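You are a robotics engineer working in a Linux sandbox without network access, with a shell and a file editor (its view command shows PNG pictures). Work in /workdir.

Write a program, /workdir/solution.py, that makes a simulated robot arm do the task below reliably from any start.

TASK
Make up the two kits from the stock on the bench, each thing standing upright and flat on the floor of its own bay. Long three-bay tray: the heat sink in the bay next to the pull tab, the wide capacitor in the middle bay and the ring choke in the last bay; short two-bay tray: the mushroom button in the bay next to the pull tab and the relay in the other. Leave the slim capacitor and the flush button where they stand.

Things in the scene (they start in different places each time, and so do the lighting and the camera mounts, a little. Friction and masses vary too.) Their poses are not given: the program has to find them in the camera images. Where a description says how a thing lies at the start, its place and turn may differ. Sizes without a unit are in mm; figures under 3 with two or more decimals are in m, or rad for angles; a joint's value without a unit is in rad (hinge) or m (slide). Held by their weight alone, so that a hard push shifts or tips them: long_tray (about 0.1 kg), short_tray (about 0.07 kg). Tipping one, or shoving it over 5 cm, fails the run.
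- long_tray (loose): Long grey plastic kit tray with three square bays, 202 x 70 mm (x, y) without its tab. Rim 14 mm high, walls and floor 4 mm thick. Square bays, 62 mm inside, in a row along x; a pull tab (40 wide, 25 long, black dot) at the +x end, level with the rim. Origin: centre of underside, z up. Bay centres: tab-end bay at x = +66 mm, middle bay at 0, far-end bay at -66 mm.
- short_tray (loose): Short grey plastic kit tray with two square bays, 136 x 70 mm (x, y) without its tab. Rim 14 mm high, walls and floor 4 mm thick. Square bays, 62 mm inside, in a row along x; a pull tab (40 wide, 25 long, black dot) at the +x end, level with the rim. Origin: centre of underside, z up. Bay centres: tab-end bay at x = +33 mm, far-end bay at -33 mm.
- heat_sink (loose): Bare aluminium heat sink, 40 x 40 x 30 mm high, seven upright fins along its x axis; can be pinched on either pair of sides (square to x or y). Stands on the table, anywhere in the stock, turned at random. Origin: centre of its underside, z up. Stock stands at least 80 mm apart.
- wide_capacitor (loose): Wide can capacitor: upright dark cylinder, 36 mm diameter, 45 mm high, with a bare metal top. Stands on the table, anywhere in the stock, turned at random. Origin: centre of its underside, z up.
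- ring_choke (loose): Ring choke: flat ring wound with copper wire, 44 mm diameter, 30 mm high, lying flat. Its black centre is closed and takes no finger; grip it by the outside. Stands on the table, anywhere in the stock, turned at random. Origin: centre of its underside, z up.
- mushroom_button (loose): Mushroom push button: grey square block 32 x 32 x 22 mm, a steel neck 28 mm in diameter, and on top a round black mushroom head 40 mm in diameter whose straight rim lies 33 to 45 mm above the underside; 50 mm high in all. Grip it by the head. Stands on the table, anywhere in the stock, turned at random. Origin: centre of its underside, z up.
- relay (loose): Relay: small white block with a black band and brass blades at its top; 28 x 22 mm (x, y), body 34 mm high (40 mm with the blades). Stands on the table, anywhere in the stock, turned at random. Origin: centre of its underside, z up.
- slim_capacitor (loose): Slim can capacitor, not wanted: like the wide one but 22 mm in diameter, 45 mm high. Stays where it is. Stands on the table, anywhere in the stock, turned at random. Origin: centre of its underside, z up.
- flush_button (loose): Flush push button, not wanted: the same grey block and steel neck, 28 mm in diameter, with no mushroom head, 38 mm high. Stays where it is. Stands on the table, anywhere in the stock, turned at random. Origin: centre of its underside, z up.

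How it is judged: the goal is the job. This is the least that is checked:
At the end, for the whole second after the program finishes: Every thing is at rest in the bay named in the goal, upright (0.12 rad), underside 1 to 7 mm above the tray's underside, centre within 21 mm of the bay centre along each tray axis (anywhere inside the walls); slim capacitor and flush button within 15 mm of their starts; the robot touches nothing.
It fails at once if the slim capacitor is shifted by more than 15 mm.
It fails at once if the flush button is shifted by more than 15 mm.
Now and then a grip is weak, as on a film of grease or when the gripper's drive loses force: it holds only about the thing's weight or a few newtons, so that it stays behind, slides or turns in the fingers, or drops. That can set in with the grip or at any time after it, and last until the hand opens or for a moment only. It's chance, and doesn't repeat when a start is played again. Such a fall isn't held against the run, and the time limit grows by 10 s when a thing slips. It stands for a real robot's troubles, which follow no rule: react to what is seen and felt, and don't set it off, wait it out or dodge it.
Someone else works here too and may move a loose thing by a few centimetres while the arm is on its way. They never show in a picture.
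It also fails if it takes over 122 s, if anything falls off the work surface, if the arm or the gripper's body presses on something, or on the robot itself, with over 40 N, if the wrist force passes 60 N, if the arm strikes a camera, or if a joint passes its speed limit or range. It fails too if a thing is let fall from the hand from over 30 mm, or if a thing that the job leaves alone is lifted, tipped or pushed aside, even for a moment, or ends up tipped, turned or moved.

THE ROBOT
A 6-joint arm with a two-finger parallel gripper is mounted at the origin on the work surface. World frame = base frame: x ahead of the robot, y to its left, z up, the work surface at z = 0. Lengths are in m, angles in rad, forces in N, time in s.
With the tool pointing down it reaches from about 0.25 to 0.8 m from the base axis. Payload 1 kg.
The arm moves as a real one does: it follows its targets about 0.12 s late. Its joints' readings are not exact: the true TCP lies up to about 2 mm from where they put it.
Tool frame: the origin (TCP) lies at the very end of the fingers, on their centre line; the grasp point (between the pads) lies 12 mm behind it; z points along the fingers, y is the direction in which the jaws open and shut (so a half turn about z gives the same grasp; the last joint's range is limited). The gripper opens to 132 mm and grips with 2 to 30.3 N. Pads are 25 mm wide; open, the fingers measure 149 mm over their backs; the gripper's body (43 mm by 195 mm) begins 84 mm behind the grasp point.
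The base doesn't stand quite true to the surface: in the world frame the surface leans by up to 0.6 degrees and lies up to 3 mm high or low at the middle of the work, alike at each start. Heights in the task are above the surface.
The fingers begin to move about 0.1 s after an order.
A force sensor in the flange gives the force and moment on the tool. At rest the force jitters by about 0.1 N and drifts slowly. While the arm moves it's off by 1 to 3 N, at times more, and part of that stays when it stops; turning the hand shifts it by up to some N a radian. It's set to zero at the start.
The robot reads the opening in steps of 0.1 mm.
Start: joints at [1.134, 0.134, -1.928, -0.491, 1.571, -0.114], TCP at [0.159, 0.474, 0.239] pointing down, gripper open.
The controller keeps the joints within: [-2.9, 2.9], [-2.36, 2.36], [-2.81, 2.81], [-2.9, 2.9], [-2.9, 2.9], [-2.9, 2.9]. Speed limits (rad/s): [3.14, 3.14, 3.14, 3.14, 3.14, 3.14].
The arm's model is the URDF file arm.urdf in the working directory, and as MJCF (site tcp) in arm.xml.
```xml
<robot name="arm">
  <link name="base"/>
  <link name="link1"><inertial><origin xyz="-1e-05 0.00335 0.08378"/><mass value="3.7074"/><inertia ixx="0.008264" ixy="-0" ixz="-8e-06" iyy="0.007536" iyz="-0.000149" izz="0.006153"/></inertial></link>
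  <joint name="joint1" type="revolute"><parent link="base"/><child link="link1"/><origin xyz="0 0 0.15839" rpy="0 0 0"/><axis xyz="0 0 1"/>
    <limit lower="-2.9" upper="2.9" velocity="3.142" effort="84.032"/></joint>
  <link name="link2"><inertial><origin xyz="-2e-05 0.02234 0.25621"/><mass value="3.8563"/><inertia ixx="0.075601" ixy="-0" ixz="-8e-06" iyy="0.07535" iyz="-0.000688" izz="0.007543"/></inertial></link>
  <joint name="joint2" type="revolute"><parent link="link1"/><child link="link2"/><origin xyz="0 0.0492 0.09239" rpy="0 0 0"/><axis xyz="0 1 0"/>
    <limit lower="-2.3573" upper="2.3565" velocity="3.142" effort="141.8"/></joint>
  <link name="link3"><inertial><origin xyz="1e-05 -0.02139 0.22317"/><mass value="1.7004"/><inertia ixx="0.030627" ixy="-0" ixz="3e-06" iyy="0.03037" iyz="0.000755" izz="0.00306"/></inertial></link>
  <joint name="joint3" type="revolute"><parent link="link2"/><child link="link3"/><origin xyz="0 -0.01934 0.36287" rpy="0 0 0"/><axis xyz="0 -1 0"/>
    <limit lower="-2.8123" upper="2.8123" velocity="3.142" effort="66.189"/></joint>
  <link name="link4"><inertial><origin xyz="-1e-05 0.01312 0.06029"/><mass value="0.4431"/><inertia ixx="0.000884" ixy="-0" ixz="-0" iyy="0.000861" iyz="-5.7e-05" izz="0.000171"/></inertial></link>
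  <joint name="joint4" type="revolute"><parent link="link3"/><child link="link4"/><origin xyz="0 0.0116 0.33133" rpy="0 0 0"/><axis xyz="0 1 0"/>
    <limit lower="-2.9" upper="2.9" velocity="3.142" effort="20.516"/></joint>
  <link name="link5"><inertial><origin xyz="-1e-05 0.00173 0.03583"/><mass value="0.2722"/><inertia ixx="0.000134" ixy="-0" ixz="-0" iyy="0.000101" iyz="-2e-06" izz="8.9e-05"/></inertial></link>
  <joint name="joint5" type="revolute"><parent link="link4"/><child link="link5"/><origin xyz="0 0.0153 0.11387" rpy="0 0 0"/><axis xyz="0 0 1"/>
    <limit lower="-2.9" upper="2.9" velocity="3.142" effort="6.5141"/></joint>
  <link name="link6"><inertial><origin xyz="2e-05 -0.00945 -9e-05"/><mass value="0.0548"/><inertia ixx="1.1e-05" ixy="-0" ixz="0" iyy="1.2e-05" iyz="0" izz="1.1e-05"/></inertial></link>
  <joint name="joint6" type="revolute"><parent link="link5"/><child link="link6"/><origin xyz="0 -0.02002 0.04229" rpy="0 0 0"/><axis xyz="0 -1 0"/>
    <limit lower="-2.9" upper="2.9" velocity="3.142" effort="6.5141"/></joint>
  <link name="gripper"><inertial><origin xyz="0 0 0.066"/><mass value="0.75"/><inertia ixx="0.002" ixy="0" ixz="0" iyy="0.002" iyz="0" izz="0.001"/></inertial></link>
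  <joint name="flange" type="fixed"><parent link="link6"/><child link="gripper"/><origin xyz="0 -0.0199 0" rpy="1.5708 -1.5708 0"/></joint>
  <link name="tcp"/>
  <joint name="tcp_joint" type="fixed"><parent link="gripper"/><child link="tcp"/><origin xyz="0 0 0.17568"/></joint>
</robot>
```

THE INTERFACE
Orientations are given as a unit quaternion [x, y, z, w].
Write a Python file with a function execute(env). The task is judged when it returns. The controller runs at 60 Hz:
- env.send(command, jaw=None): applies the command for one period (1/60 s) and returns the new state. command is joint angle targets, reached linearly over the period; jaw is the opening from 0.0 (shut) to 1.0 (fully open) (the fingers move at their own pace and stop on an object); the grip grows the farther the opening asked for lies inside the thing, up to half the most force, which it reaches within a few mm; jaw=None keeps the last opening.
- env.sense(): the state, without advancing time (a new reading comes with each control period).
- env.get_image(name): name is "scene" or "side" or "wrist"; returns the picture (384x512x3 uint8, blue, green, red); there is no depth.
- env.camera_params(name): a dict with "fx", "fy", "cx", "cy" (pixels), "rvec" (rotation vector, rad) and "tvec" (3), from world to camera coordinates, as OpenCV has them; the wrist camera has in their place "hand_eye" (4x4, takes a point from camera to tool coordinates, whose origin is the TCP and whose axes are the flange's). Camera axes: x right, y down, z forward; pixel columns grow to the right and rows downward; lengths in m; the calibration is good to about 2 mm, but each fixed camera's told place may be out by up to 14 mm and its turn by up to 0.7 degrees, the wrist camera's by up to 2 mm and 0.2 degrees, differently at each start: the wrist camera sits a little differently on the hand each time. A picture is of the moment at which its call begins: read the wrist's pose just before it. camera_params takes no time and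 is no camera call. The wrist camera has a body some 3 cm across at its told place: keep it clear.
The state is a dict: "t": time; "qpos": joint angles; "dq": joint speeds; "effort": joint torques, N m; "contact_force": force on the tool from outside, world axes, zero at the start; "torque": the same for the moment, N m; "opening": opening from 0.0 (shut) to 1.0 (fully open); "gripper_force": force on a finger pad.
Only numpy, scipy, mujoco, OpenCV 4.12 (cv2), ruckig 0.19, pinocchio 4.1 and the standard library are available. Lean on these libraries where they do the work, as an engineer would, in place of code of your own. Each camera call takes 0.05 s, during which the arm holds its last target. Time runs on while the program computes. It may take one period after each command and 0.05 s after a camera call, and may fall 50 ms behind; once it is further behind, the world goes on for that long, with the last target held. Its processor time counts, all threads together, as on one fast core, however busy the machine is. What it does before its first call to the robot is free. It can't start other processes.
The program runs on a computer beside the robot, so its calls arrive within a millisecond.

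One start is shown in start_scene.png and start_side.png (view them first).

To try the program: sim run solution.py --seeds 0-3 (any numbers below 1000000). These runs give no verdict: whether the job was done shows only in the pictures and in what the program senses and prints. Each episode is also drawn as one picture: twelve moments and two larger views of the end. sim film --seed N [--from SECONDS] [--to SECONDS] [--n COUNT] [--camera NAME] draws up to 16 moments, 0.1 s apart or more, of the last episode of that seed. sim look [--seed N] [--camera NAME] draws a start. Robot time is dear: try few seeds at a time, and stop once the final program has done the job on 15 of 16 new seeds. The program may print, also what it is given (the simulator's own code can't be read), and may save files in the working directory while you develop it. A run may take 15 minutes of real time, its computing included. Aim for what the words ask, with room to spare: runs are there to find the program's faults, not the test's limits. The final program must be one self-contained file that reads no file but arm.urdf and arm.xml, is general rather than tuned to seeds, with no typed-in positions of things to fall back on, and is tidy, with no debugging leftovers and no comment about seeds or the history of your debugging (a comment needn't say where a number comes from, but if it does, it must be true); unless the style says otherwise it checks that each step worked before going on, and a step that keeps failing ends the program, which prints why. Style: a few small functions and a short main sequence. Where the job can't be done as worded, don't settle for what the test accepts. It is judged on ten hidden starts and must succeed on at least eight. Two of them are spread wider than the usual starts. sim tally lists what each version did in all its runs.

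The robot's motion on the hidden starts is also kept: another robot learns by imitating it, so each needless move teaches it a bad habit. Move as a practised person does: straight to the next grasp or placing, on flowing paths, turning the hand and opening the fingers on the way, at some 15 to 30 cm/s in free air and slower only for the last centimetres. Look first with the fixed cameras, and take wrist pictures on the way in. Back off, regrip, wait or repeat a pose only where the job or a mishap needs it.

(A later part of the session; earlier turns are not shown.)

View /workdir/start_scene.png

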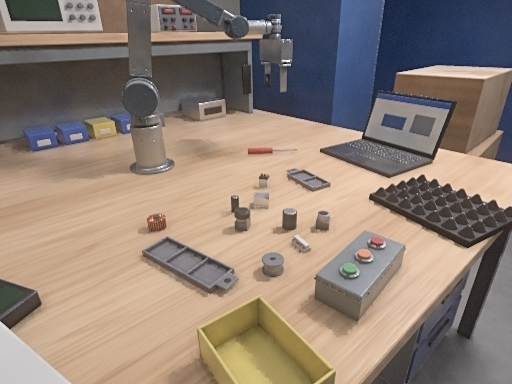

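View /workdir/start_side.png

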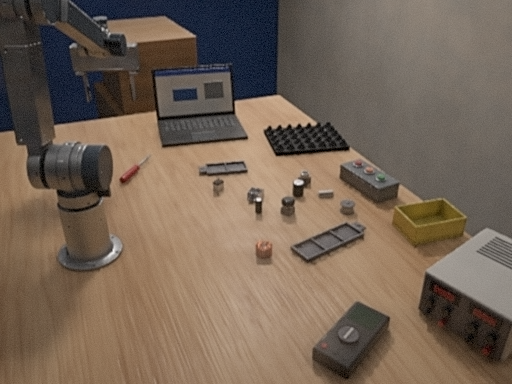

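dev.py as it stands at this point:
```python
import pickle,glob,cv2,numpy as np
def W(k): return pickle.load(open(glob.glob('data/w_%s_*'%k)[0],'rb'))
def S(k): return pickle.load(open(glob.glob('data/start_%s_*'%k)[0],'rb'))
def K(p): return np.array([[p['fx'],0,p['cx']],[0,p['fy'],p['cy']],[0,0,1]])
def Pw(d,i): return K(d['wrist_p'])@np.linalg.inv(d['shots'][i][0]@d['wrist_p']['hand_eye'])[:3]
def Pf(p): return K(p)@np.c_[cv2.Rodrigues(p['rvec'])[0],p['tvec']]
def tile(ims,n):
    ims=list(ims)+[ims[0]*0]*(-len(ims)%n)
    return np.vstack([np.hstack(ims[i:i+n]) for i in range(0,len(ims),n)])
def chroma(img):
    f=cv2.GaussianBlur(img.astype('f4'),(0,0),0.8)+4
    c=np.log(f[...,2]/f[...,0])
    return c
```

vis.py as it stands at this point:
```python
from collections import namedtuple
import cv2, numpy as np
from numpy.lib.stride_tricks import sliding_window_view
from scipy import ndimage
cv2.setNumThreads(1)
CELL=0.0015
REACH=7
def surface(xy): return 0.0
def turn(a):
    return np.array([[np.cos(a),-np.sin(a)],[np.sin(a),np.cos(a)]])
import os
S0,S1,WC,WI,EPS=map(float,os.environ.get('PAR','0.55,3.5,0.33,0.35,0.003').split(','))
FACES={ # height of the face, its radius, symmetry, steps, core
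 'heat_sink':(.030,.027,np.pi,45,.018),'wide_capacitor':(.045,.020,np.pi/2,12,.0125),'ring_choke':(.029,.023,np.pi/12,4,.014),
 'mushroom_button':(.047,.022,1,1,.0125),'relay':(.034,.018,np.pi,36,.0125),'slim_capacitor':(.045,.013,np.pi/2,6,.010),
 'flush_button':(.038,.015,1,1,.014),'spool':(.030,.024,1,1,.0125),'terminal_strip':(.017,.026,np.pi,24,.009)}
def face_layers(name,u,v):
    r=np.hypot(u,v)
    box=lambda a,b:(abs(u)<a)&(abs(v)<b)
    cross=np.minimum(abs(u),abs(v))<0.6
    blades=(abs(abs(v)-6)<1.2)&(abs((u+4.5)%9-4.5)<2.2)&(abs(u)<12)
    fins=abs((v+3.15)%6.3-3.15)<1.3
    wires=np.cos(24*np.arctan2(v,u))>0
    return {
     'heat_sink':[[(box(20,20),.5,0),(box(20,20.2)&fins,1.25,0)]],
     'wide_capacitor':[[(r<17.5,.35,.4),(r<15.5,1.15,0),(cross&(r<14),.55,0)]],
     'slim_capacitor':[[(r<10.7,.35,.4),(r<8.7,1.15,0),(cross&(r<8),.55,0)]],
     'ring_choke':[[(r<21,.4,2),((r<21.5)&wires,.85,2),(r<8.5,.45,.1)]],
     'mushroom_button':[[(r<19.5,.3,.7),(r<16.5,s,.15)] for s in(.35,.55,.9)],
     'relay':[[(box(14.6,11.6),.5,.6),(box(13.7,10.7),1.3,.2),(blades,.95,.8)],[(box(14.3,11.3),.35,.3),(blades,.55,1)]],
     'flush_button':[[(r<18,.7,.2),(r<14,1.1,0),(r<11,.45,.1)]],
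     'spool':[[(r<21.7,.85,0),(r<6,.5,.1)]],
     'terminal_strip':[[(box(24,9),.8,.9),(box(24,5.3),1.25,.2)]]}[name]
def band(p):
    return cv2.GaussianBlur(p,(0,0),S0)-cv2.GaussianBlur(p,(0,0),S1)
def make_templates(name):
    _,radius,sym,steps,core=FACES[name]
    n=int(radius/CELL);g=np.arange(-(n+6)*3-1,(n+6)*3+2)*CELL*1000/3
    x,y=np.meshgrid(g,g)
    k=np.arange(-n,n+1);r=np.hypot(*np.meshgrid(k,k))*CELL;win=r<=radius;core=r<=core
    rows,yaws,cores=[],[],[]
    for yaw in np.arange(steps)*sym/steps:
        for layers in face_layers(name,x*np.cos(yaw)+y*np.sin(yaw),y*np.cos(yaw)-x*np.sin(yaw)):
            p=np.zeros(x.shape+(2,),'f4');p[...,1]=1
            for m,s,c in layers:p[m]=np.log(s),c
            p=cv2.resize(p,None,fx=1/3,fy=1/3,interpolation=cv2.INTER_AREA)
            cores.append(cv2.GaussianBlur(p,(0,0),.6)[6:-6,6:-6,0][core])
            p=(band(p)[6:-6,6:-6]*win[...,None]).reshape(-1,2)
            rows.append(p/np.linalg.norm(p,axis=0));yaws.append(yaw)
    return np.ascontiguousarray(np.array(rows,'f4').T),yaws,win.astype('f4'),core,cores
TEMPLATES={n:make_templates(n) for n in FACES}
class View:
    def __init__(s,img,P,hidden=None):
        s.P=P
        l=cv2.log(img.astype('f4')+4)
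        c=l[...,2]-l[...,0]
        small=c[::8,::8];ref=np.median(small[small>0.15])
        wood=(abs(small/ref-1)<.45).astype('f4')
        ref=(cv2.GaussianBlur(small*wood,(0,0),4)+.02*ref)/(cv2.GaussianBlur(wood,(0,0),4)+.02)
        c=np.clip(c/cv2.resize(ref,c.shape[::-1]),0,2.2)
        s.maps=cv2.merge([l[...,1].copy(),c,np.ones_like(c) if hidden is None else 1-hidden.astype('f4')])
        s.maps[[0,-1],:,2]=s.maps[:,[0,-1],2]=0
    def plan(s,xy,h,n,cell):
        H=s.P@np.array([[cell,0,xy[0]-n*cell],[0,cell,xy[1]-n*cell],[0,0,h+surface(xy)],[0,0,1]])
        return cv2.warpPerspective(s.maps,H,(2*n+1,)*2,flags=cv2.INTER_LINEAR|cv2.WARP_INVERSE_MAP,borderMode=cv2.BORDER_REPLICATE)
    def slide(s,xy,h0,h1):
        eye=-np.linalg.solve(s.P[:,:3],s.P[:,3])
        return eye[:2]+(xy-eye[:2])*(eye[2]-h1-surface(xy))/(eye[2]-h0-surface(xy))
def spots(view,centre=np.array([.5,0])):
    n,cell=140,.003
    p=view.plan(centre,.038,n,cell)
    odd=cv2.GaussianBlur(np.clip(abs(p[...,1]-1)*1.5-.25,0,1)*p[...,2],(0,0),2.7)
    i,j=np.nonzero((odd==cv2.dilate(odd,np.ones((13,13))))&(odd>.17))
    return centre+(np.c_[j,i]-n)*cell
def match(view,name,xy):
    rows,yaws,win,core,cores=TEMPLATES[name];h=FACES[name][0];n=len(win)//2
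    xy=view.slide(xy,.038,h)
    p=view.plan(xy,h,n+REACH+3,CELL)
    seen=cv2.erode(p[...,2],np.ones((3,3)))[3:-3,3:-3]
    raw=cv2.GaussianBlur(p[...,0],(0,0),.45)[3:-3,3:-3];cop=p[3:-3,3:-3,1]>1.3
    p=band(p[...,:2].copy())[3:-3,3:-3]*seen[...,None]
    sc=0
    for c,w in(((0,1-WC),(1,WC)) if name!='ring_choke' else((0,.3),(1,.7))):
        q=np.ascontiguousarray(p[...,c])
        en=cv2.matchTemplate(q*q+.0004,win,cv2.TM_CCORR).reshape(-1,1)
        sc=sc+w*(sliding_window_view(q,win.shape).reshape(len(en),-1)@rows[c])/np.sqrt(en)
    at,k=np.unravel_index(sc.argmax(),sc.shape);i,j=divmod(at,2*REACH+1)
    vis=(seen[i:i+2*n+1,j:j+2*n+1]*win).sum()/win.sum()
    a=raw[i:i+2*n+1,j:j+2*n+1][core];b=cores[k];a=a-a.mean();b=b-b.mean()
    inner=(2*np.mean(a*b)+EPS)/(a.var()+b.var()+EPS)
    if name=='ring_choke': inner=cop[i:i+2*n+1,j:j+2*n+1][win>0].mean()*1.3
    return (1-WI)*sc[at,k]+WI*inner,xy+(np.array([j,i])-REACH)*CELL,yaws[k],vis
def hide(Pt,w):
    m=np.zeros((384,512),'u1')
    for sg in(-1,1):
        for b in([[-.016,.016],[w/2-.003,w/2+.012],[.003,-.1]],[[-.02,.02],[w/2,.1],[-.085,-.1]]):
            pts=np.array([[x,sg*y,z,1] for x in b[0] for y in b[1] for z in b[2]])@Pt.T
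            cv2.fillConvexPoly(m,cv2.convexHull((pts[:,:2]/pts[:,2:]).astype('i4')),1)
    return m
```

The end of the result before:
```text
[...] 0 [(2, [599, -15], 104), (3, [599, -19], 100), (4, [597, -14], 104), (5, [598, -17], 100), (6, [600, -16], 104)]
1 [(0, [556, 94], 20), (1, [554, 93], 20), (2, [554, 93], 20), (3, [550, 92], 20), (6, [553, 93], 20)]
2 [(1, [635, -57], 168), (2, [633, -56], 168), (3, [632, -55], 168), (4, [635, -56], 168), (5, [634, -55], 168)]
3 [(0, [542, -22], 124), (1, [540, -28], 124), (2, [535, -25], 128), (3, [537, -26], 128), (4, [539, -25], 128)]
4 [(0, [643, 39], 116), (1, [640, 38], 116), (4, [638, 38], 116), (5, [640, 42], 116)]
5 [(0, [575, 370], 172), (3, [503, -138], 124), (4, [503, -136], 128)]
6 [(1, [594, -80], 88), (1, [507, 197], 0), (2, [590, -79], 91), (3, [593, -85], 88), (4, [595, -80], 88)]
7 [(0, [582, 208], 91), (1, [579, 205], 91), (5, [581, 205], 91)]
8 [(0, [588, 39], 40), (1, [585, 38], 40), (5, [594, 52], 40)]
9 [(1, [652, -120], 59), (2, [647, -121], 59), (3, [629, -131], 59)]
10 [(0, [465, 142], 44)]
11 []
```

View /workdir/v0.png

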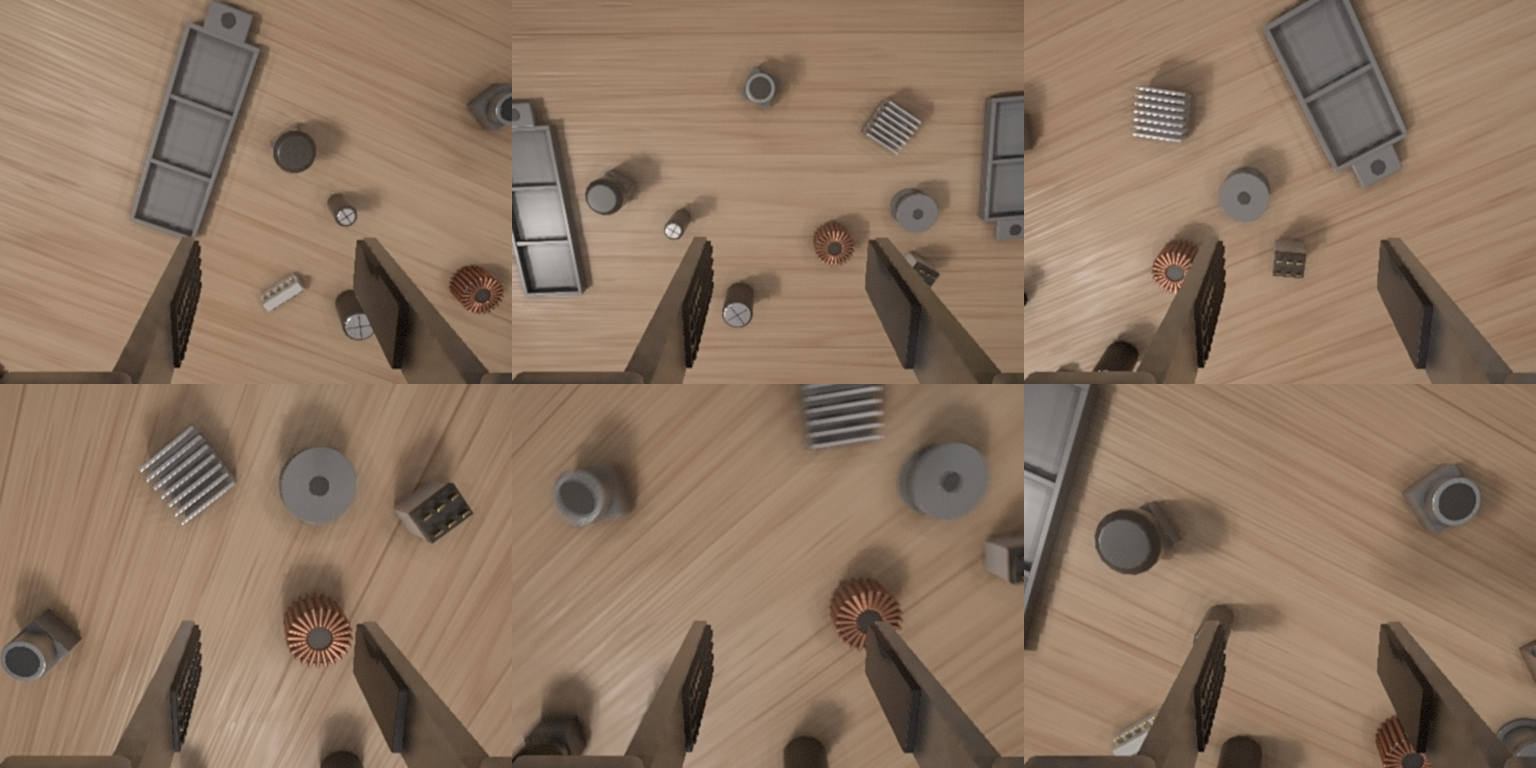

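```bash
cd /workdir; cat > tr.py <<'E'
import os;os.environ['OPENBLAS_NUM_THREADS']='1'
from dev import *
from vis import *
import time
TRAYS={'long':.101,'short':.068}
def tray_template(half,cell):
    nx,ny=int((half+.04)/cell),int(.05/cell)
    u,v=np.meshgrid(np.arange(-nx,nx+1)*cell,np.arange(-ny,ny+1)*cell)
    depth=np.maximum(np.minimum(half-abs(u),.035-abs(v)),np.minimum(.025-abs(u-half),.02-abs(v)))
    t=np.clip(depth/cell*1.5,-1,1)*np.maximum(np.exp(-(depth/(3*cell))**2),.15*(depth>0))
    return (t/abs(t).sum()).astype('f4')
def fit_tray(view,name,pose,reach,turns,cell):
    t=tray_template(TRAYS[name],cell);n=int(reach/cell);best=(-1,)
    size=np.array(t.shape[::-1])+2*n
    for yaw in pose[2]+turns:
        R=turn(yaw)*cell;o=pose[:2]-R@(size//2)
        H=view.P@np.array([[*R[0],o[0]],[*R[1],o[1]],[0,0,.014],[0,0,1]])
        p=cv2.warpPerspective(view.grey,H,size,flags=cv2.INTER_LINEAR|cv2.WARP_INVERSE_MAP)
        _,s,_,at=cv2.minMaxLoc(cv2.matchTemplate(p,t,cv2.TM_CCORR))
        if s>best[0]:best=s,np.r_[pose[:2]+R@(np.array(at)-n),yaw]
    return best
def mk(img,P,h=None):
    v=View(img,P,h);v.grey=np.clip((.55-v.maps[...,1])*3,-1,1)*v.maps[...,2];return v
def draw(im,P,name,p,col):
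    h=TRAYS[name];c=np.array([[-h,-.035],[h,-.035],[h,-.02],[h+.025,-.02],[h+.025,.02],[h,.02],[h,.035],[-h,.035]])@turn(p[2]).T+p[:2]
    u=np.c_[c,np.full(8,.014),np.ones(8)]@P.T;cv2.polylines(im,[(u[:,:2]/u[:,2:]*16).astype('i4')],True,col,1,cv2.LINE_AA,4)
def first(v):
    out={};g=v.grey;v.grey=g.copy()
    for n in TRAYS:
        s,p=fit_tray(v,n,np.array([.5,0,0]),.45,np.radians(np.arange(0,360,7.5)),.007)
        s,p=fit_tray(v,n,p,.03,np.radians(np.r_[-8:9:2,172:189:2]),.003);out[n]=s,p
        h=TRAYS[n];c=np.array([[-h,-.035],[h,-.035],[h,.035],[-h,.035]])@turn(p[2]).T+p[:2];u=np.c_[c,np.full(4,.014),np.ones(4)]@v.P.T
        cv2.fillConvexPoly(v.grey,(u[:,:2]/u[:,2:]).astype('i4'),-1)
    return out
if __name__=='__main__':
  o=[]
  for k in range(16):
    d=S(k);t=time.process_time();r=[]
    for c in('scene','side'):
        P=Pf(d[c+'_p']);v=mk(d[c],P);f=first(v);r.append(f);im=d[c].copy()
        for n in f:draw(im,P,n,f[n][1],(0,255,0))
        for xy in spots(v):
            u=P@np.r_[xy,.038,1];cv2.circle(im,tuple((u[:2]/u[2]).astype(int)),2,(255,0,255),-1)
        o.append(im[130:320,60:460])
    print(k,round(time.process_time()-t,2),[(round(f[n][0],2),(f[n][1]*[1000,1000,57.3]).astype(int).tolist()) for n in TRAYS for f in r])
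    if k<12:
      w=W(k)
      for n in TRAYS:
        L=[]
        for i,(T,s,img) in enumerate(w['shots']):
            P=Pw(w,i);v=mk(img,P,hide(P@T,s['opening']*.132));t=time.process_time()
            sc,p=fit_tray(v,n,r[0][n][1],.06,np.radians(np.arange(-18,19,3)),.003);sc,p=fit_tray(v,n,p,.006,np.radians(np.arange(-2,2.1,1)),.001)
            if sc>.2:L.append((round(sc,2),(p*[1000,1000,57.3]).round().astype(int).tolist()))
        print('     ',n,L,round(time.process_time()-t,3))
  cv2.imwrite('v0.png',tile(o,4))
E
python3 tr.py
```

View /workdir/v0.png

```text
0 0.11 [(0.68, [434, -248, 4]), (0.63, [446, -258, 4]), (0.56, [613, 214, 170]), (0.59, [477, -514, 208])]
      long [(0.46, [456, -251, 4]), (0.57, [457, -256, 4]), (0.87, [454, -256, 4]), (0.7, [455, -255, 4])] 0.015
      short [(0.37, [627, 194, 173]), (0.46, [626, 194, 173]), (0.62, [624, 194, 174]), (0.24, [623, 193, 173])] 0.013
1 0.11 [(0.82, [623, -315, 9]), (0.68, [610, -331, 9]), (0.52, [514, 316, 185]), (0.63, [482, -523, 208])]
      long [(0.2, [617, -308, 11]), (0.46, [616, -312, 11]), (0.25, [616, -308, 11])] 0.015
      short [(0.87, [501, 338, 190]), (0.86, [500, 338, 190])] 0.013
2 0.1 [(0.45, [488, 375, 354]), (0.49, [496, -498, 390]), (0.73, [398, -333, 178]), (0.63, [401, -322, 180])]
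      long [] 0.015
      short [] 0.013
3 0.1 [(0.8, [602, -317, 352]), (0.59, [604, -300, 352]), (0.53, [560, 265, 187]), (0.55, [488, -499, 210])]
      long [(0.32, [598, -270, 348]), (0.52, [595, -270, 348])] 0.015
      short [(0.31, [504, 226, 195]), (0.36, [503, 222, 194]), (0.25, [504, 231, 208])] 0.013
4 0.1 [(0.55, [590, -267, 167]), (0.41, [407, 192, 17]), (0.43, [431, 216, 375]), (0.58, [575, -270, 167])]
      long [(0.56, [605, -316, 173])] 0.015
      short [(0.31, [492, 260, 370]), (0.25, [500, 263, 357])] 0.013
5 0.11 [(0.53, [474, -189, 178]), (0.51, [487, -511, 30]), (0.5, [559, 171, 11]), (0.63, [439, -199, 180])]
      long [] 0.015
      short [] 0.014
6 0.1 [(0.51, [479, 225, 2]), (0.48, [439, 220, 2]), (0.68, [511, -217, 182]), (0.6, [483, -231, 184])]
      long [(0.48, [492, 196, -3]), (0.45, [530, 191, -2]), (0.47, [532, 192, -2])] 0.016
      short [(0.42, [471, -302, 198])] 0.013
7 0.1 [(0.66, [398, -298, 9]), (0.61, [401, -295, 11]), (0.5, [523, 198, 178]), (0.52, [475, -502, 210])]
      long [(0.23, [462, -316, -8])] 0.015
      short [] 0.014
8 0.12 [(0.53, [631, -255, 184]), (0.37, [532, 266, 3]), (0.46, [568, 280, 7]), (0.53, [600, -255, 185])]
      long [(0.24, [559, -205, 185]), (0.21, [562, -205, 183])] 0.015
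      short [(0.51, [504, 258, 1]), (0.46, [502, 254, 1])] 0.013
9 0.1 [(0.77, [563, -323, 352]), (0.61, [575, -310, 352]), (0.46, [441, 335, 182]), (0.6, [498, -493, 208])]
      long [(0.23, [625, -261, 366]), (0.5, [622, -265, 366])] 0.015
      short [(0.45, [506, 271, 181]), (0.35, [499, 267, 175])] 0.013
10 0.12 [(0.51, [493, 329, 182]), (0.5, [422, 366, 2]), (0.83, [551, -362, 172]), (0.67, [527, -352, 170])]
      long [(0.72, [446, 313, 184]), (0.33, [459, 311, 185])] 0.015
      short [] 0.013
11 0.12 [(0.78, [515, -240, 347]), (0.52, [527, -220, 347]), (0.57, [486, 217, 184]), (0.4, [488, 249, 183])]
      long [(0.59, [522, -237, 347]), (0.8, [520, -235, 347]), (0.28, [520, -231, 347])] 0.016
      short [(0.66, [489, 235, 186]), (0.8, [486, 231, 186]), (0.41, [488, 232, 186])] 0.014
12 0.1 [(0.38, [440, 316, 7]), (0.43, [481, -491, 390]), (0.62, [432, -276, 193]), (0.5, [433, -264, 193])]
13 0.12 [(0.52, [475, -306, 189]), (0.49, [478, -508, 390]), (0.42, [509, 248, 9]), (0.65, [444, -311, 191])]
14 0.1 [(0.53, [599, 243, 7]), (0.49, [594, 220, 7]), (0.72, [521, -249, 178]), (0.63, [513, -261, 178])]
15 0.12 [(0.52, [524, -238, 180]), (0.5, [444, 350, 0]), (0.41, [842, -24, 114]), (0.66, [483, -238, 182])]
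```

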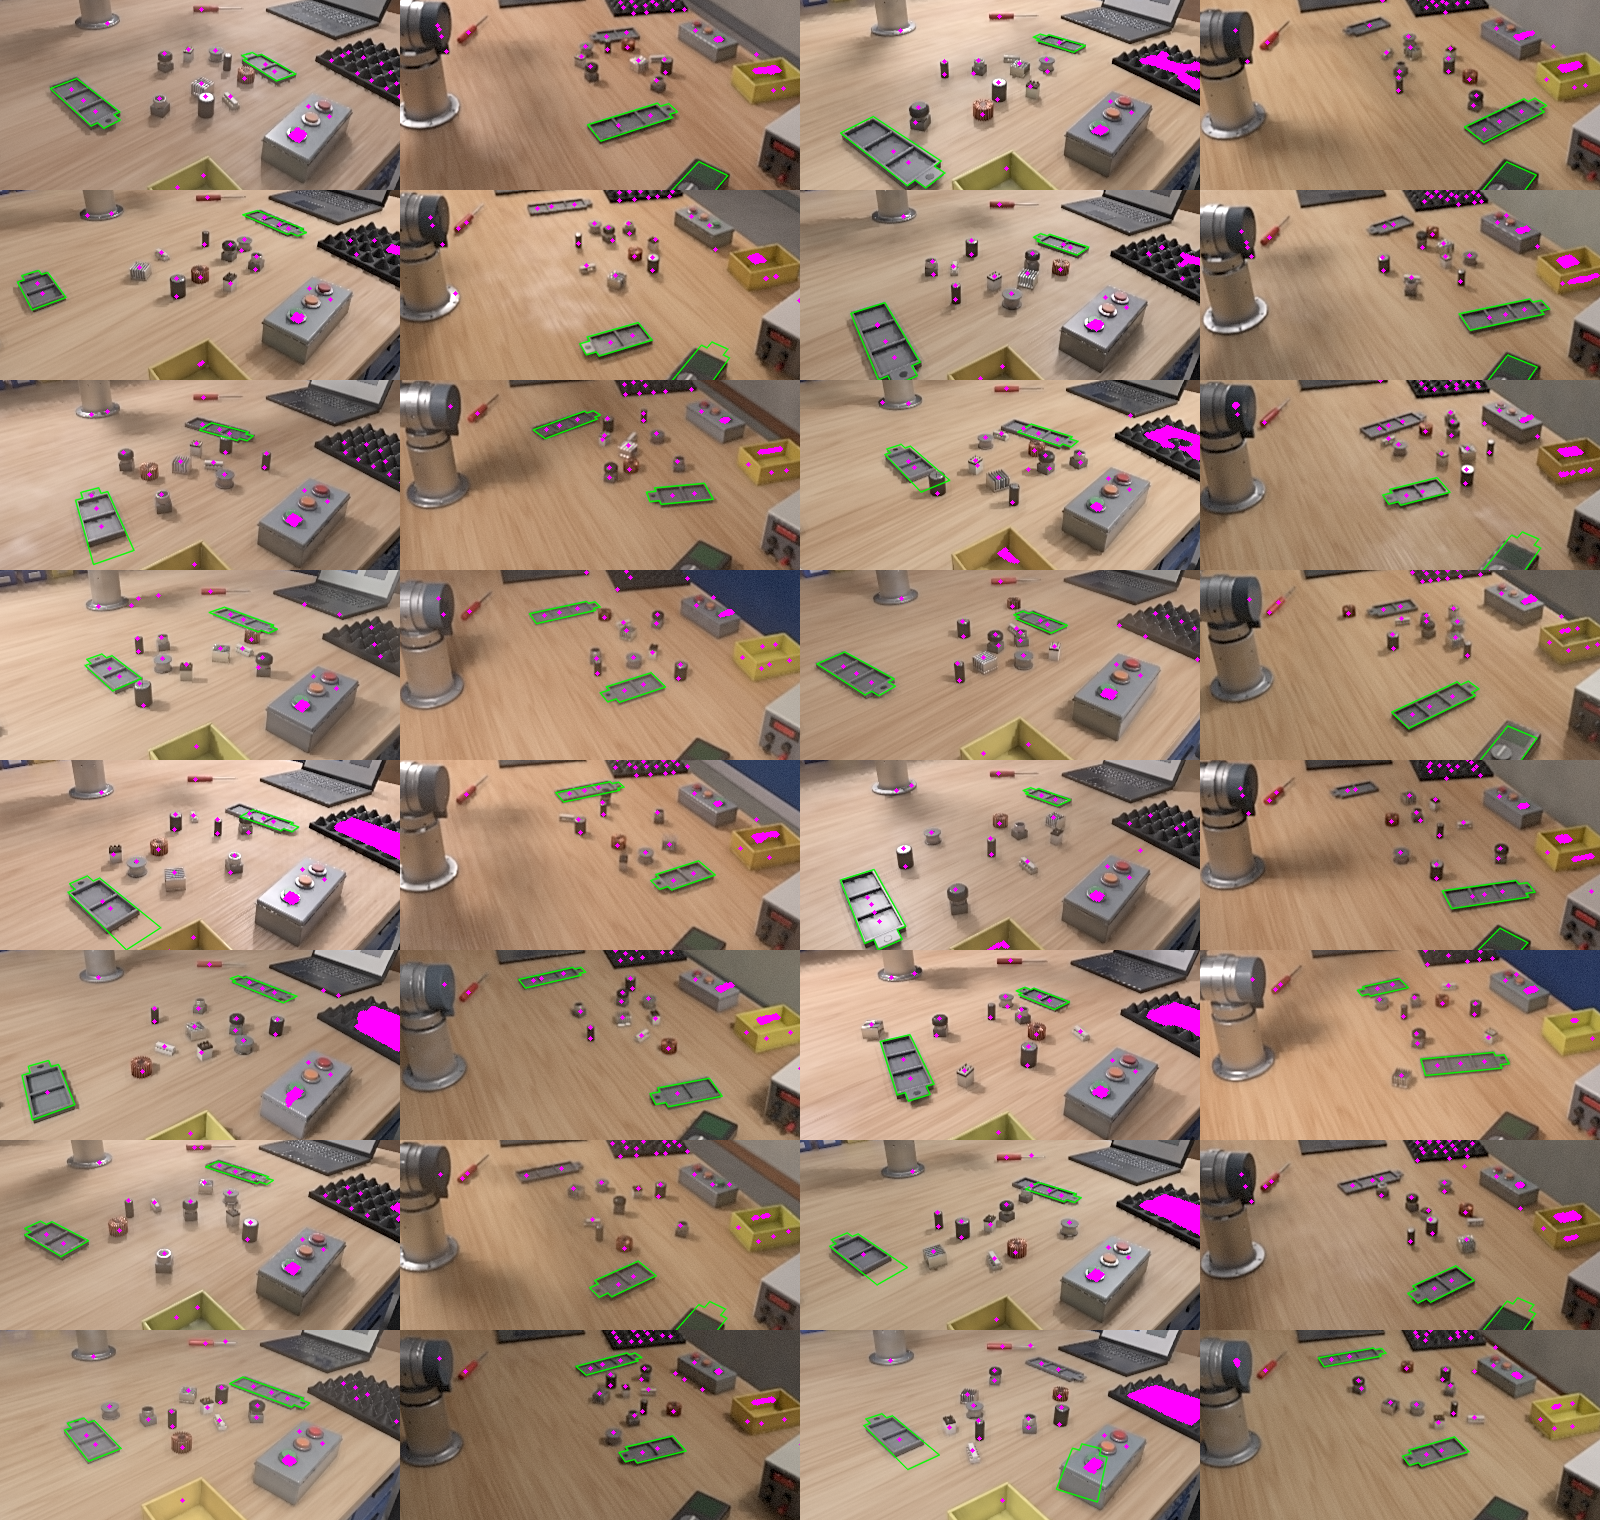

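```bash
cd /workdir; cat > solution.py <<'E'
"""Make up two kits from the stock on the bench.

The fixed cameras give the trays and the rough layout of the stock. The wrist camera names and
locates each thing by the pattern of its top face while the arm is on its way.
"""
import os
from collections import namedtuple
from itertools import product

os.environ.setdefault("OPENBLAS_NUM_THREADS", "1")

import cv2
import numpy as np
import pinocchio as pin
import ruckig
from numpy.lib.stride_tricks import sliding_window_view

cv2.setNumThreads(1)

# ---------------------------------------------------------------- the job

# bay: along the tray's x. width: across the jaws. grip: fingertips above the underside.
# sides: the turn from one grasp to the next (None if the part is round).
Part = namedtuple("Part", "tray bay width grip sides")
PARTS = {
    "heat_sink": Part("long_tray", 0.066, 0.040, 0.014, np.pi / 2),
    "wide_capacitor": Part("long_tray", 0.0, 0.036, 0.017, None),
    "ring_choke": Part("long_tray", -0.066, 0.044, 0.014, None),
    "mushroom_button": Part("short_tray", 0.033, 0.040, 0.028, None),
    "relay": Part("short_tray", -0.033, 0.022, 0.014, np.pi),
}
TRAY_HALF_LENGTH = {"long_tray": 0.101, "short_tray": 0.068}
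TRAY_HALF_WIDTH, RIM, FLOOR, BAY_HALF = 0.035, 0.014, 0.004, 0.031

# height of the top face; radii of the whole thing, of the matched window and of the face's core;
# the turn after which the face looks the same, and in how many steps it is tried.
Face = namedtuple("Face", "height radius window core period steps")
FACES = {
    "heat_sink": Face(0.030, 0.028, 0.027, 0.018, np.pi, 45),
    "wide_capacitor": Face(0.045, 0.018, 0.020, 0.0125, np.pi / 2, 12),
    "ring_choke": Face(0.029, 0.022, 0.023, 0.014, np.pi / 12, 4),
    "mushroom_button": Face(0.047, 0.023, 0.022, 0.0125, 0, 1),
    "relay": Face(0.034, 0.018, 0.018, 0.0125, np.pi, 36),
    "slim_capacitor": Face(0.045, 0.011, 0.013, 0.010, np.pi / 2, 6),
    "flush_button": Face(0.038, 0.023, 0.015, 0.014, 0, 1),
    "spool": Face(0.030, 0.023, 0.024, 0.0125, 0, 1),
    "terminal_strip": Face(0.017, 0.027, 0.026, 0.009, np.pi, 24),
}
STOCK_TOP = 0.038       # a middling height of the top faces, for things not yet named
CLEAR = 0.066           # whatever moves sideways above this height clears stock and kits
REACH = (0.25, 0.78)

DT = 1 / 60
JAW_SPAN, FINGER, PAD = 0.132, 0.0085, 0.025
ATTEMPTS = 5


class Failure(Exception):
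    """A step keeps failing."""


def turn(angle):
    c, s = np.cos(angle), np.sin(angle)
    return np.array([[c, -s], [s, c]])


def distance(a, b):
    return np.hypot(a[0] - b[0], a[1] - b[1])


def nearest_turn(angle, period, to):
    return angle + period * np.round((to - angle) / period)


def local(pose, xy):
    """Points in the frame of a pose (x, y, yaw)."""
    return (xy - pose[:2]) @ turn(pose[2])


# ---------------------------------------------------------------- pictures

class View:
    """A picture as maps of log shade, tint (0 grey, 1 wood, 2 copper) and visibility."""

    def __init__(self, image, projection, hidden=()):
        self.projection = projection
        self.eye = -np.linalg.solve(projection[:, :3], projection[:, 3])
        log = cv2.log(image.astype("f4") + 4)
        tint = log[..., 2] - log[..., 0]
        coarse = tint[::8, ::8]
        typical = np.median(coarse[coarse > 0.15])
        is_wood = (abs(coarse / typical - 1) < 0.45).astype("f4")
        wood = ((cv2.GaussianBlur(coarse * is_wood, (0, 0), 4) + 0.02 * typical)
                / (cv2.GaussianBlur(is_wood, (0, 0), 4) + 0.02))
        tint = np.clip(tint / cv2.resize(wood, tint.shape[::-1]), 0, 2.2)
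        visible = np.zeros_like(tint)
        visible[1:-1, 1:-1] = 1
        for corners in hidden:
            cv2.fillConvexPoly(visible, cv2.convexHull(self.pixels(corners).astype("i4")), 0)
        self.maps = cv2.merge([log[..., 1].copy(), tint, visible])

    def pixels(self, points):
        image = points @ self.projection[:, :3].T + self.projection[:, 3]
        return image[..., :2] / image[..., 2:]

    def plan(self, xy, height, cell, half, yaw=0.0):
        """The maps on a level plane, seen from above, `half` cells each way from xy."""
        half = np.broadcast_to(half, 2)
        axes = turn(yaw) * cell
        grid = np.vstack([np.c_[axes, xy - axes @ half], [0, 0, height], [0, 0, 1]])
        return cv2.warpPerspective(self.maps, self.projection @ grid, 2 * half + 1,
                                   flags=cv2.INTER_LINEAR | cv2.WARP_INVERSE_MAP,
                                   borderMode=cv2.BORDER_REPLICATE)

    def shows(self, xy, margin):
        return self.plan(xy, STOCK_TOP, margin / 4, 4)[..., 2].mean() > 0.9

    def along_ray(self, xy, height, new_height):
        share = (self.eye[2] - new_height) / (self.eye[2] - height)
        return self.eye[:2] + (xy - self.eye[:2]) * share


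def intrinsics(params):
    return np.array([[params["fx"], 0, params["cx"]], [0, params["fy"], params["cy"]], [0, 0, 1]])


def fixed_view(env, name):
    params = env.camera_params(name)
    extrinsics = np.c_[cv2.Rodrigues(np.array(params["rvec"]))[0], params["tvec"]]
    return View(env.get_image(name), intrinsics(params) @ extrinsics)


def bench_grid(cell):
    """Centre, half size and cell positions of a grid over the work area, and what is in reach."""
    centre, half = np.array([np.mean(REACH), 0.0]), int(0.6 / cell)
    steps = np.arange(-half, half + 1) * cell
    points = centre + np.dstack(np.meshgrid(steps, steps))
    radius = np.linalg.norm(points, axis=2)
    return centre, half, points, (radius > REACH[0]) & (radius < REACH[1])


SPOT_CELL = 0.004
SPOT_GRID = bench_grid(SPOT_CELL)


def find_spots(view, copper_only=False):
    """Places where something that is not wood stands, the plainest first."""
    centre, half, points, in_reach = SPOT_GRID
    maps = view.plan(centre, STOCK_TOP, SPOT_CELL, half)
    contrast = maps[..., 1] - 1 if copper_only else abs(maps[..., 1] - 1)
    odd = cv2.GaussianBlur(np.clip(contrast * 1.5 - 0.25, 0, 1) * maps[..., 2], (0, 0), 2)
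    peaks = (odd == cv2.dilate(odd, np.ones((11, 11)))) & (odd > 0.17) & in_reach
    spots = []
    for xy in points[peaks][np.argsort(-odd[peaks])]:
        if all(distance(xy, other) > 0.02 for other in spots):
            spots.append(xy)
    return spots


# ---------------------------------------------------------------- top faces

CELL, SEARCH = 0.0015, 7
Template = namedtuple("Template", "patterns yaws cores window core")
Sighting = namedtuple("Sighting", "score name pose")


def face_looks(name, u, v):
    """The ways a top face can look, each as layers (region, shade, tint); u and v in mm."""
    r = np.hypot(u, v)

    def box(a, b):
        return (abs(u) < a) & (abs(v) < b)

    cross = np.minimum(abs(u), abs(v)) < 0.6
    blades = (abs(abs(v) - 6) < 1.2) & (abs((u + 4.5) % 9 - 4.5) < 2.2) & (abs(u) < 12)
    fins = box(20, 20.2) & (abs((v + 3.15) % 6.3 - 3.15) < 1.3)
    wires = (r < 21.5) & (np.cos(24 * np.arctan2(v, u)) > 0)
    return {
        "heat_sink": [[(box(20, 20), 0.5, 0), (fins, 1.25, 0)]],
        "wide_capacitor": [[(r < 17.5, 0.35, 0.4), (r < 15.5, 1.15, 0), (cross & (r < 14), 0.55, 0)]],
        "slim_capacitor": [[(r < 10.7, 0.35, 0.4), (r < 8.7, 1.15, 0), (cross & (r < 8), 0.55, 0)]],
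        "ring_choke": [[(r < 21, 0.4, 2), (wires, 0.85, 2), (r < 8.5, 0.45, 0.1)]],
        "mushroom_button": [[(r < 19.5, 0.3, 0.7), (r < 16.5, glare, 0.15)] for glare in (0.35, 0.55, 0.9)],
        "relay": [[(box(14.6, 11.6), 0.5, 0.6), (box(13.7, 10.7), 1.3, 0.2), (blades, 0.95, 0.8)],
                  [(box(14.3, 11.3), 0.35, 0.3), (blades, 0.55, 1)]],
        "flush_button": [[(r < 18, 0.7, 0.2), (r < 14, 1.1, 0), (r < 11, 0.45, 0.1)]],
        "spool": [[(r < 21.7, 0.85, 0), (r < 6, 0.5, 0.1)]],
        "terminal_strip": [[(box(24, 9), 0.8, 0.9), (box(24, 5.3), 1.25, 0.2)]],
    }[name]


def band_pass(maps):
    return cv2.GaussianBlur(maps, (0, 0), 0.55) - cv2.GaussianBlur(maps, (0, 0), 3.5)


def make_template(name):
    face = FACES[name]
    half = int(face.window / CELL)
    steps = np.arange(-half, half + 1) * CELL
    radius = np.hypot(*np.meshgrid(steps, steps))
    window, core = radius <= face.window, radius <= face.core
    fine = np.arange(-3 * half - 19, 3 * half + 20) * CELL * 1000 / 3
    points = np.dstack(np.meshgrid(fine, fine))
    patterns, yaws, cores = [], [], []
    for yaw in np.arange(face.steps) * face.period / face.steps:
        for layers in face_looks(name, *np.moveaxis(points @ turn(yaw), 2, 0)):
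            maps = np.full(points.shape, (0, 1), "f4")
            for region, shade, tint in layers:
                maps[region] = np.log(shade), tint
            maps = cv2.resize(maps, None, fx=1 / 3, fy=1 / 3, interpolation=cv2.INTER_AREA)
            pattern = (band_pass(maps)[6:-6, 6:-6] * window[..., None]).reshape(-1, 2)
            patterns.append(pattern / np.linalg.norm(pattern, axis=0))
            cores.append(cv2.GaussianBlur(maps, (0, 0), 0.6)[6:-6, 6:-6, 0][core])
            yaws.append(yaw)
    return Template(np.array(patterns).T.copy(), yaws, cores, window, core)


TEMPLATES = {name: make_template(name) for name in FACES}


def match_face(view, name, xy, base=0.0):
    """The best fit of an upright thing, standing at height `base`, within a centimetre of xy."""
    template, size = TEMPLATES[name], len(TEMPLATES[name].window)
    maps = view.plan(xy, base + FACES[name].height, CELL, size // 2 + SEARCH + 3)
    inner = np.s_[3:-3, 3:-3]
    visible = cv2.erode(maps[..., 2], np.ones((3, 3)))[inner]
    detail = band_pass(maps[..., :2].copy())[inner]
    scores = 0
    for channel, weight in enumerate((0.3, 0.7) if name == "ring_choke" else (0.67, 0.33)):
        patch = detail[..., channel] * visible
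        energy = cv2.matchTemplate(patch ** 2 + 4e-4, template.window.astype("f4"), cv2.TM_CCORR)
        windows = sliding_window_view(patch, (size, size)).reshape(energy.size, -1)
        scores = scores + weight * (windows @ template.patterns[channel]) / np.sqrt(energy).reshape(-1, 1)
    place, look = np.unravel_index(scores.argmax(), scores.shape)
    row, column = divmod(place, 2 * SEARCH + 1)
    found = np.s_[row:row + size, column:column + size]
    if name == "ring_choke":
        likeness = 1.3 * np.mean(maps[inner][found][template.window, 1] > 1.3)
    else:
        shade = cv2.GaussianBlur(maps[..., 0], (0, 0), 0.45)[inner][found][template.core]
        spread = np.cov(shade, template.cores[look])
        likeness = (2 * spread[0, 1] + 0.003) / (np.trace(spread) + 0.003)
    score = (0.65 * scores[place, look] + 0.35 * likeness) * visible[found][template.window].mean()
    offset = (np.array([column, row]) - SEARCH) * CELL
    return Sighting(score, name, np.r_[xy + offset, template.yaws[look]])


def follow_face(view, name, xy, base=0.0):
    """As match_face, but follows the fit up to three centimetres."""
    for _ in range(3):
        seen = match_face(view, name, xy, base)
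        if abs(seen.pose[:2] - xy).max() < 0.007:
            break
        xy = seen.pose[:2]
    return seen


def identify(view, spot):
    fits = [match_face(view, name, view.along_ray(spot, STOCK_TOP, face.height))
            for name, face in FACES.items()]
    best = max(fits, key=lambda fit: fit.score)
    return follow_face(view, best.name, best.pose[:2])


# ---------------------------------------------------------------- trays

def tray_depth(name, points):
    """How far points, in the tray's frame, lie inside its outline (negative outside)."""
    half, u, v = TRAY_HALF_LENGTH[name], points[..., 0], abs(points[..., 1])
    return np.maximum(np.minimum(half - abs(u), TRAY_HALF_WIDTH - v),
                      np.minimum(0.025 - abs(u - half), 0.020 - v))


def tray_grid(cell, half):
    return np.dstack(np.meshgrid(*[np.arange(-n, n + 1) * cell for n in half]))


def outline_template(name, points, cell):
    """Positive just inside the tray's outline and negative just outside."""
    depth = tray_depth(name, points)
    weight = np.maximum(np.exp(-(depth / (3 * cell)) ** 2), 0.15 * (depth > 0))
    template = np.clip(1.5 * depth / cell, -1, 1) * weight
    return (template / abs(template).sum()).astype("f4")


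def wall_template(name, points):
    """Positive on the walls that cross the tray and negative beside them."""
    u, v = points[..., 0], points[..., 1]
    template = np.zeros(u.shape)
    for wall in np.arange(0.002 - TRAY_HALF_LENGTH[name], TRAY_HALF_LENGTH[name], 0.066):
        across = ((u - wall) / 0.006) ** 2
        template += (1 - across) * np.exp(-across / 2) * (abs(v) < 0.026)
    return (template / abs(template).sum()).astype("f4")


def greyness(maps):
    return np.clip(3 * (0.55 - maps[..., 1]), -1, 1) * maps[..., 2]


def survey_trays(views):
    """Rough poses of both trays, from fixed cameras that may disagree by centimetres."""
    cell = 0.007
    centre, half, points, in_reach = bench_grid(cell)
    plans = [greyness(view.plan(centre, RIM, cell, half)) for view in views]
    slack = cv2.getStructuringElement(cv2.MORPH_ELLIPSE, (9, 9))
    yaws, grid = np.radians(np.arange(0, 360, 7.5)), tray_grid(cell, (20, 20))
    scores = {}
    for name in TRAY_HALF_LENGTH:
        kernels = [outline_template(name, grid @ turn(yaw), cell) for yaw in yaws]
        scores[name] = in_reach * np.array([
            sum(cv2.blur(cv2.dilate(cv2.filter2D(plan, -1, kernel), slack), (3, 3)) for plan in plans)
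            for kernel in kernels])
    trays = {}
    while scores:
        name = max(scores, key=lambda key: scores[key].max())
        score = scores.pop(name)
        if score.max() < 0.5:
            raise Failure(f"the fixed cameras show no {name}")
        step, row, column = np.unravel_index(score.argmax(), score.shape)
        rough = np.r_[points[row, column], yaws[step]]
        turns = np.radians(np.arange(-8, 9, 2))
        fits = [[search_tray(view, name, rough + [0, 0, flip], 0.06, turns, 0.003) for view in views]
                for flip in (0, np.pi)]
        best = max(fits, key=lambda pair: sum(fit.score for fit in pair))
        trays[name] = np.mean([fit.pose for fit in best], axis=0)
        for other in scores.values():
            other *= tray_depth(name, local(trays[name], points)) < -0.05
    return trays


def search_tray(view, name, pose, reach, turns, cell):
    """The best fit of a tray near a pose; where the picture can't tell, the pose stays."""
    half = (np.array([TRAY_HALF_LENGTH[name] + 0.04, 0.05]) / cell).astype(int)
    grid, shift = tray_grid(cell, half), int(reach / cell)
    outline, walls = outline_template(name, grid, cell), wall_template(name, grid)
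    offsets = tray_grid(cell, (shift, shift))
    inertia = 0.4 * np.linalg.norm(offsets, axis=2)
    fits = []
    for change in turns:
        yaw = pose[2] + change
        maps = view.plan(pose[:2], RIM, cell, half + shift, yaw)
        grey = greyness(maps)
        edges = np.minimum(abs(np.gradient(maps[..., 0], axis=1)) / cell / 60, 1) * (grey > 0)
        score = (cv2.matchTemplate(grey, outline, cv2.TM_CCORR) - inertia - 0.05 * abs(change)
                 + 0.4 * cv2.matchTemplate(edges.astype("f4"), walls, cv2.TM_CCORR))
        at = np.unravel_index(score.argmax(), score.shape)
        fits.append(Sighting(score[at], name, np.r_[pose[:2] + turn(yaw) @ offsets[at], yaw]))
    return max(fits, key=lambda fit: fit.score)


def fit_tray(view, name, pose):
    rough = search_tray(view, name, pose, 0.075, np.radians(np.arange(-18, 19, 3)), 0.003)
    turns = np.radians([-2, -1, 0, 1, 2])
    fine = search_tray(view, name, rough.pose, 0.006, turns, 0.0015)
    flipped = search_tray(view, name, fine.pose + [0, 0, np.pi], 0.003, [0], 0.0015)
    return flipped if flipped.score > fine.score + 0.04 else fine


# ---------------------------------------------------------------- what is where

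class Bench:
    """The latest knowledge of the trays and the stock."""

    def __init__(self, env):
        views = [fixed_view(env, name) for name in ("scene", "side")]
        self.trays = survey_trays(views)
        self.things = {}        # name: Sighting
        self.seen_at = {}       # name: time of the last wrist picture that showed it
        self.unnamed = []       # spots in the last wrist picture that match no face
        self.stock = [xy for xy in agreed(*map(find_spots, views)) if not self.tray_at(xy)]
        if not self.stock:
            raise Failure("the fixed cameras show no stock")
        self.unvisited = list(self.stock)
        for xy in agreed(*[find_spots(view, copper_only=True) for view in views])[:1]:
            self.things["ring_choke"] = Sighting(0, "ring_choke", np.r_[xy, 0])

    def tray_at(self, xy, margin=0.008):
        return next((name for name, pose in self.trays.items()
                     if tray_depth(name, local(pose, xy)) > -margin), None)

    def bay(self, name):
        """The pose of the bay a part belongs in."""
        part = PARTS[name]
        tray = self.trays[part.tray]
        return np.r_[tray[:2] + turn(tray[2]) @ [part.bay, 0], tray[2]]

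    def note(self, seen, now):
        """Record a sighting, unless a better one says that it is something else or elsewhere."""
        old = self.things.get(seen.name)
        rivals = [other for other in self.things.values()
                  if other is not old and distance(other.pose, seen.pose) < 0.02]
        if old and (distance(old.pose, seen.pose) > 0.08 or self.seen_at.get(seen.name) == now):
            rivals.append(old)
        if all(seen.score > rival.score for rival in rivals):
            for rival in rivals:
                del self.things[rival.name]
            self.things[seen.name], self.seen_at[seen.name] = seen, now

    def read_stock(self, view, now):
        self.unnamed = []
        for spot in find_spots(view):
            if not self.tray_at(view.along_ray(spot, STOCK_TOP, RIM)):
                seen = identify(view, spot)
                if seen.score > 0.5:
                    self.note(seen, now)
                else:
                    self.unnamed.append(spot)
        self.unvisited = [xy for xy in self.unvisited if not view.shows(xy, 0.04)]

    def read_tray(self, view, name, now):
        pose = self.trays[name]
        if view.plan(pose[:2], RIM, 0.01, (int(TRAY_HALF_LENGTH[name] / 0.01), 3), pose[2])[..., 2].mean() > 0.15:
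            seen = fit_tray(view, name, pose)
            if seen.score > 0.22:
                self.trays[name], self.seen_at[name] = seen.pose, now

    def finger_room(self, name, xy, yaw, opening):
        """The least gap between the open fingers and anything but the part between them."""
        corners = np.array([(x * PAD / 2, side * (opening / 2 + y * FINGER))
                            for x, y, side in product((-1, 0, 1), (0, 1), (-1, 1))])
        corners = xy + corners @ turn(yaw).T
        discs = [(other.pose[:2], FACES[other.name].radius) for other in self.things.values()
                 if other.name != name]
        discs += [(spot, 0.02) for spot in self.unnamed if distance(spot, xy) > 0.03]
        gaps = [np.linalg.norm(corners - centre, axis=1).min() - radius for centre, radius in discs]
        gaps += [0.008 - tray_depth(tray, local(pose, corners)).max() for tray, pose in self.trays.items()
                 if tray != self.tray_at(xy)]
        return min(gaps)


def agreed(spots, others):
    """The spots of one fixed camera that the other one confirms."""
    pairs = [(xy, min(others, key=lambda other: distance(xy, other))) for xy in spots if others]
    return [(a + b) / 2 for a, b in pairs if distance(a, b) < 0.07]


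# ---------------------------------------------------------------- the arm

class Axes:
    """Jerk-limited motion of a group of coordinates whose goal may change at any time."""

    def __init__(self, position, acceleration, jerk):
        size = len(position)
        self.solver, self.path = ruckig.Ruckig(size), ruckig.Trajectory(size)
        self.input = ruckig.InputParameter(size)
        self.input.current_position = list(position)
        self.input.max_acceleration, self.input.max_jerk = acceleration, jerk
        self.input.synchronization = ruckig.Synchronization.Phase

    @property
    def position(self):
        return np.array(self.input.current_position)

    def plan(self, goal, speed):
        self.input.target_position, self.input.max_velocity = list(goal), list(speed)
        self.solver.calculate(self.input, self.path)
        return self.path

    def advance(self, time):
        state = self.input
        state.current_position, state.current_velocity, state.current_acceleration = self.path.at_time(time)

    def reset(self, position):
        state = self.input
        state.current_position = list(position)
        state.current_velocity = state.current_acceleration = [0.0] * len(position)


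class Arm:
    """Moves the downward-pointing hand to goals (x, y, z, yaw) in rounded up-over-down arcs."""

    def __init__(self, env):
        self.env = env
        self.model = pin.buildModelFromUrdf(os.path.join(os.path.dirname(os.path.abspath(__file__)), "arm.urdf"))
        self.data, self.frame = self.model.createData(), self.model.getFrameId("tcp")
        self.camera = env.camera_params("wrist")
        self.state = env.sense()
        self.joints = np.array(self.state["qpos"])
        self.opening = self.state["opening"] * JAW_SPAN
        x, y, z, yaw = self.measured()
        self.level = Axes([x, y, yaw], [0.9, 0.9, 4.0], [5.0, 5.0, 20.0])
        self.height = Axes([z], [1.0], [7.0])
        self.heading = self.level.position
        self.looked_at = -np.inf

    @property
    def now(self):
        return self.state["t"]

    @property
    def pose(self):
        """The commanded (x, y, z, yaw)."""
        return np.insert(self.level.position, 2, self.height.position)

    @property
    def width(self):
        return self.state["opening"] * JAW_SPAN

    def tool(self, joints):
        pin.framesForwardKinematics(self.model, self.data, joints)
        return self.data.oMf[self.frame].copy()

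    def measured(self):
        tool = self.tool(np.array(self.state["qpos"]))
        return np.r_[tool.translation, np.arctan2(tool.rotation[1, 0], tool.rotation[0, 0])]

    def tick(self, advance=DT):
        """Follow the planned paths for one control period."""
        self.level.advance(advance)
        self.height.advance(advance)
        x, y, z, yaw = self.pose
        target = pin.SE3(pin.rpy.rpyToMatrix(np.pi, 0, yaw), np.array([x, y, z]))
        for _ in range(3):
            error = pin.log6(self.tool(self.joints).actInv(target)).vector
            jacobian = pin.computeFrameJacobian(self.model, self.data, self.joints, self.frame)
            self.joints = self.joints + np.linalg.solve(jacobian.T @ jacobian + 1e-5 * np.eye(6), jacobian.T @ error)
        self.state = self.env.send(self.joints, float(np.clip(self.opening / JAW_SPAN, 0, 1)))

    def steer(self, goal, clear, cruise, landing=0.25):
        """Plan towards a goal, going sideways only above `clear` and sinking at last at `landing` m/s."""
        x, y, z, yaw = self.pose
        across = np.delete(goal, 2)
        close = distance(goal, (x, y)) < 0.006 and abs(goal[3] - yaw) < 0.12
        free = close or self.height.plan([cruise], [0.25]).at_time(0.15)[0][0] > clear - 0.002
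        if free:
            self.heading = across
        way = abs(self.heading[:2] - (x, y)) + 0.01
        duration = self.level.plan(self.heading, np.r_[0.28 * way / np.hypot(*way), 1.3]).duration
        speed = np.clip(landing + 4 * (z - goal[2] - 0.02), landing, 0.22) if z > goal[2] else 0.25
        descent = self.height.plan([goal[2]], [speed])
        if not close and (not free or descent.at_time(max(duration - 0.12, 0))[0][0] < max(clear, goal[2] + 0.001)):
            self.height.plan([cruise], [0.25])

    def at(self, goal, tolerance=0.0015):
        error = self.pose - goal
        return np.linalg.norm(error[:3]) < tolerance and abs(error[3]) < 0.02

    def halt(self):
        """Stay where the hand is now."""
        pose = self.measured()
        self.heading = np.delete(pose, 2)
        self.level.reset(self.heading)
        self.height.reset(pose[2:3])

    def hold(self, seconds):
        goal = np.insert(self.heading, 2, self.height.position)
        for _ in range(round(seconds / DT)):
            self.steer(goal, 0, goal[2])
            self.tick()

    def look(self, held=None):
        """A wrist picture, with the hand and what it holds masked out. Call it after planning."""
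        self.tick(2.5 * DT)     # lead the path by half the time for which the camera holds the arm
        tool, half = self.tool(np.array(self.state["qpos"])), self.width / 2
        image = self.env.get_image("wrist")
        self.state = self.env.sense()
        self.looked_at = self.now
        self.catch_up = True
        boxes = [box for side in (-1, 1) for box in (
            ((-0.016, 0.016), (side * (half - 0.003), side * (half + 0.012)), (0.003, -0.1)),
            ((-0.02, 0.02), (side * half, side * 0.1), (-0.085, -0.1)))]
        if held:
            radius, grip = FACES[held].radius + 0.002, PARTS[held].grip
            boxes.append(((-radius, radius), (-radius, radius), (grip, grip - FACES[held].height)))
        hidden = [np.array(list(product(*box))) @ tool.rotation.T + tool.translation for box in boxes]
        camera = np.linalg.inv(tool.homogeneous @ np.array(self.camera["hand_eye"]))
        return View(image, intrinsics(self.camera) @ camera[:3], hidden)
E
echo
```

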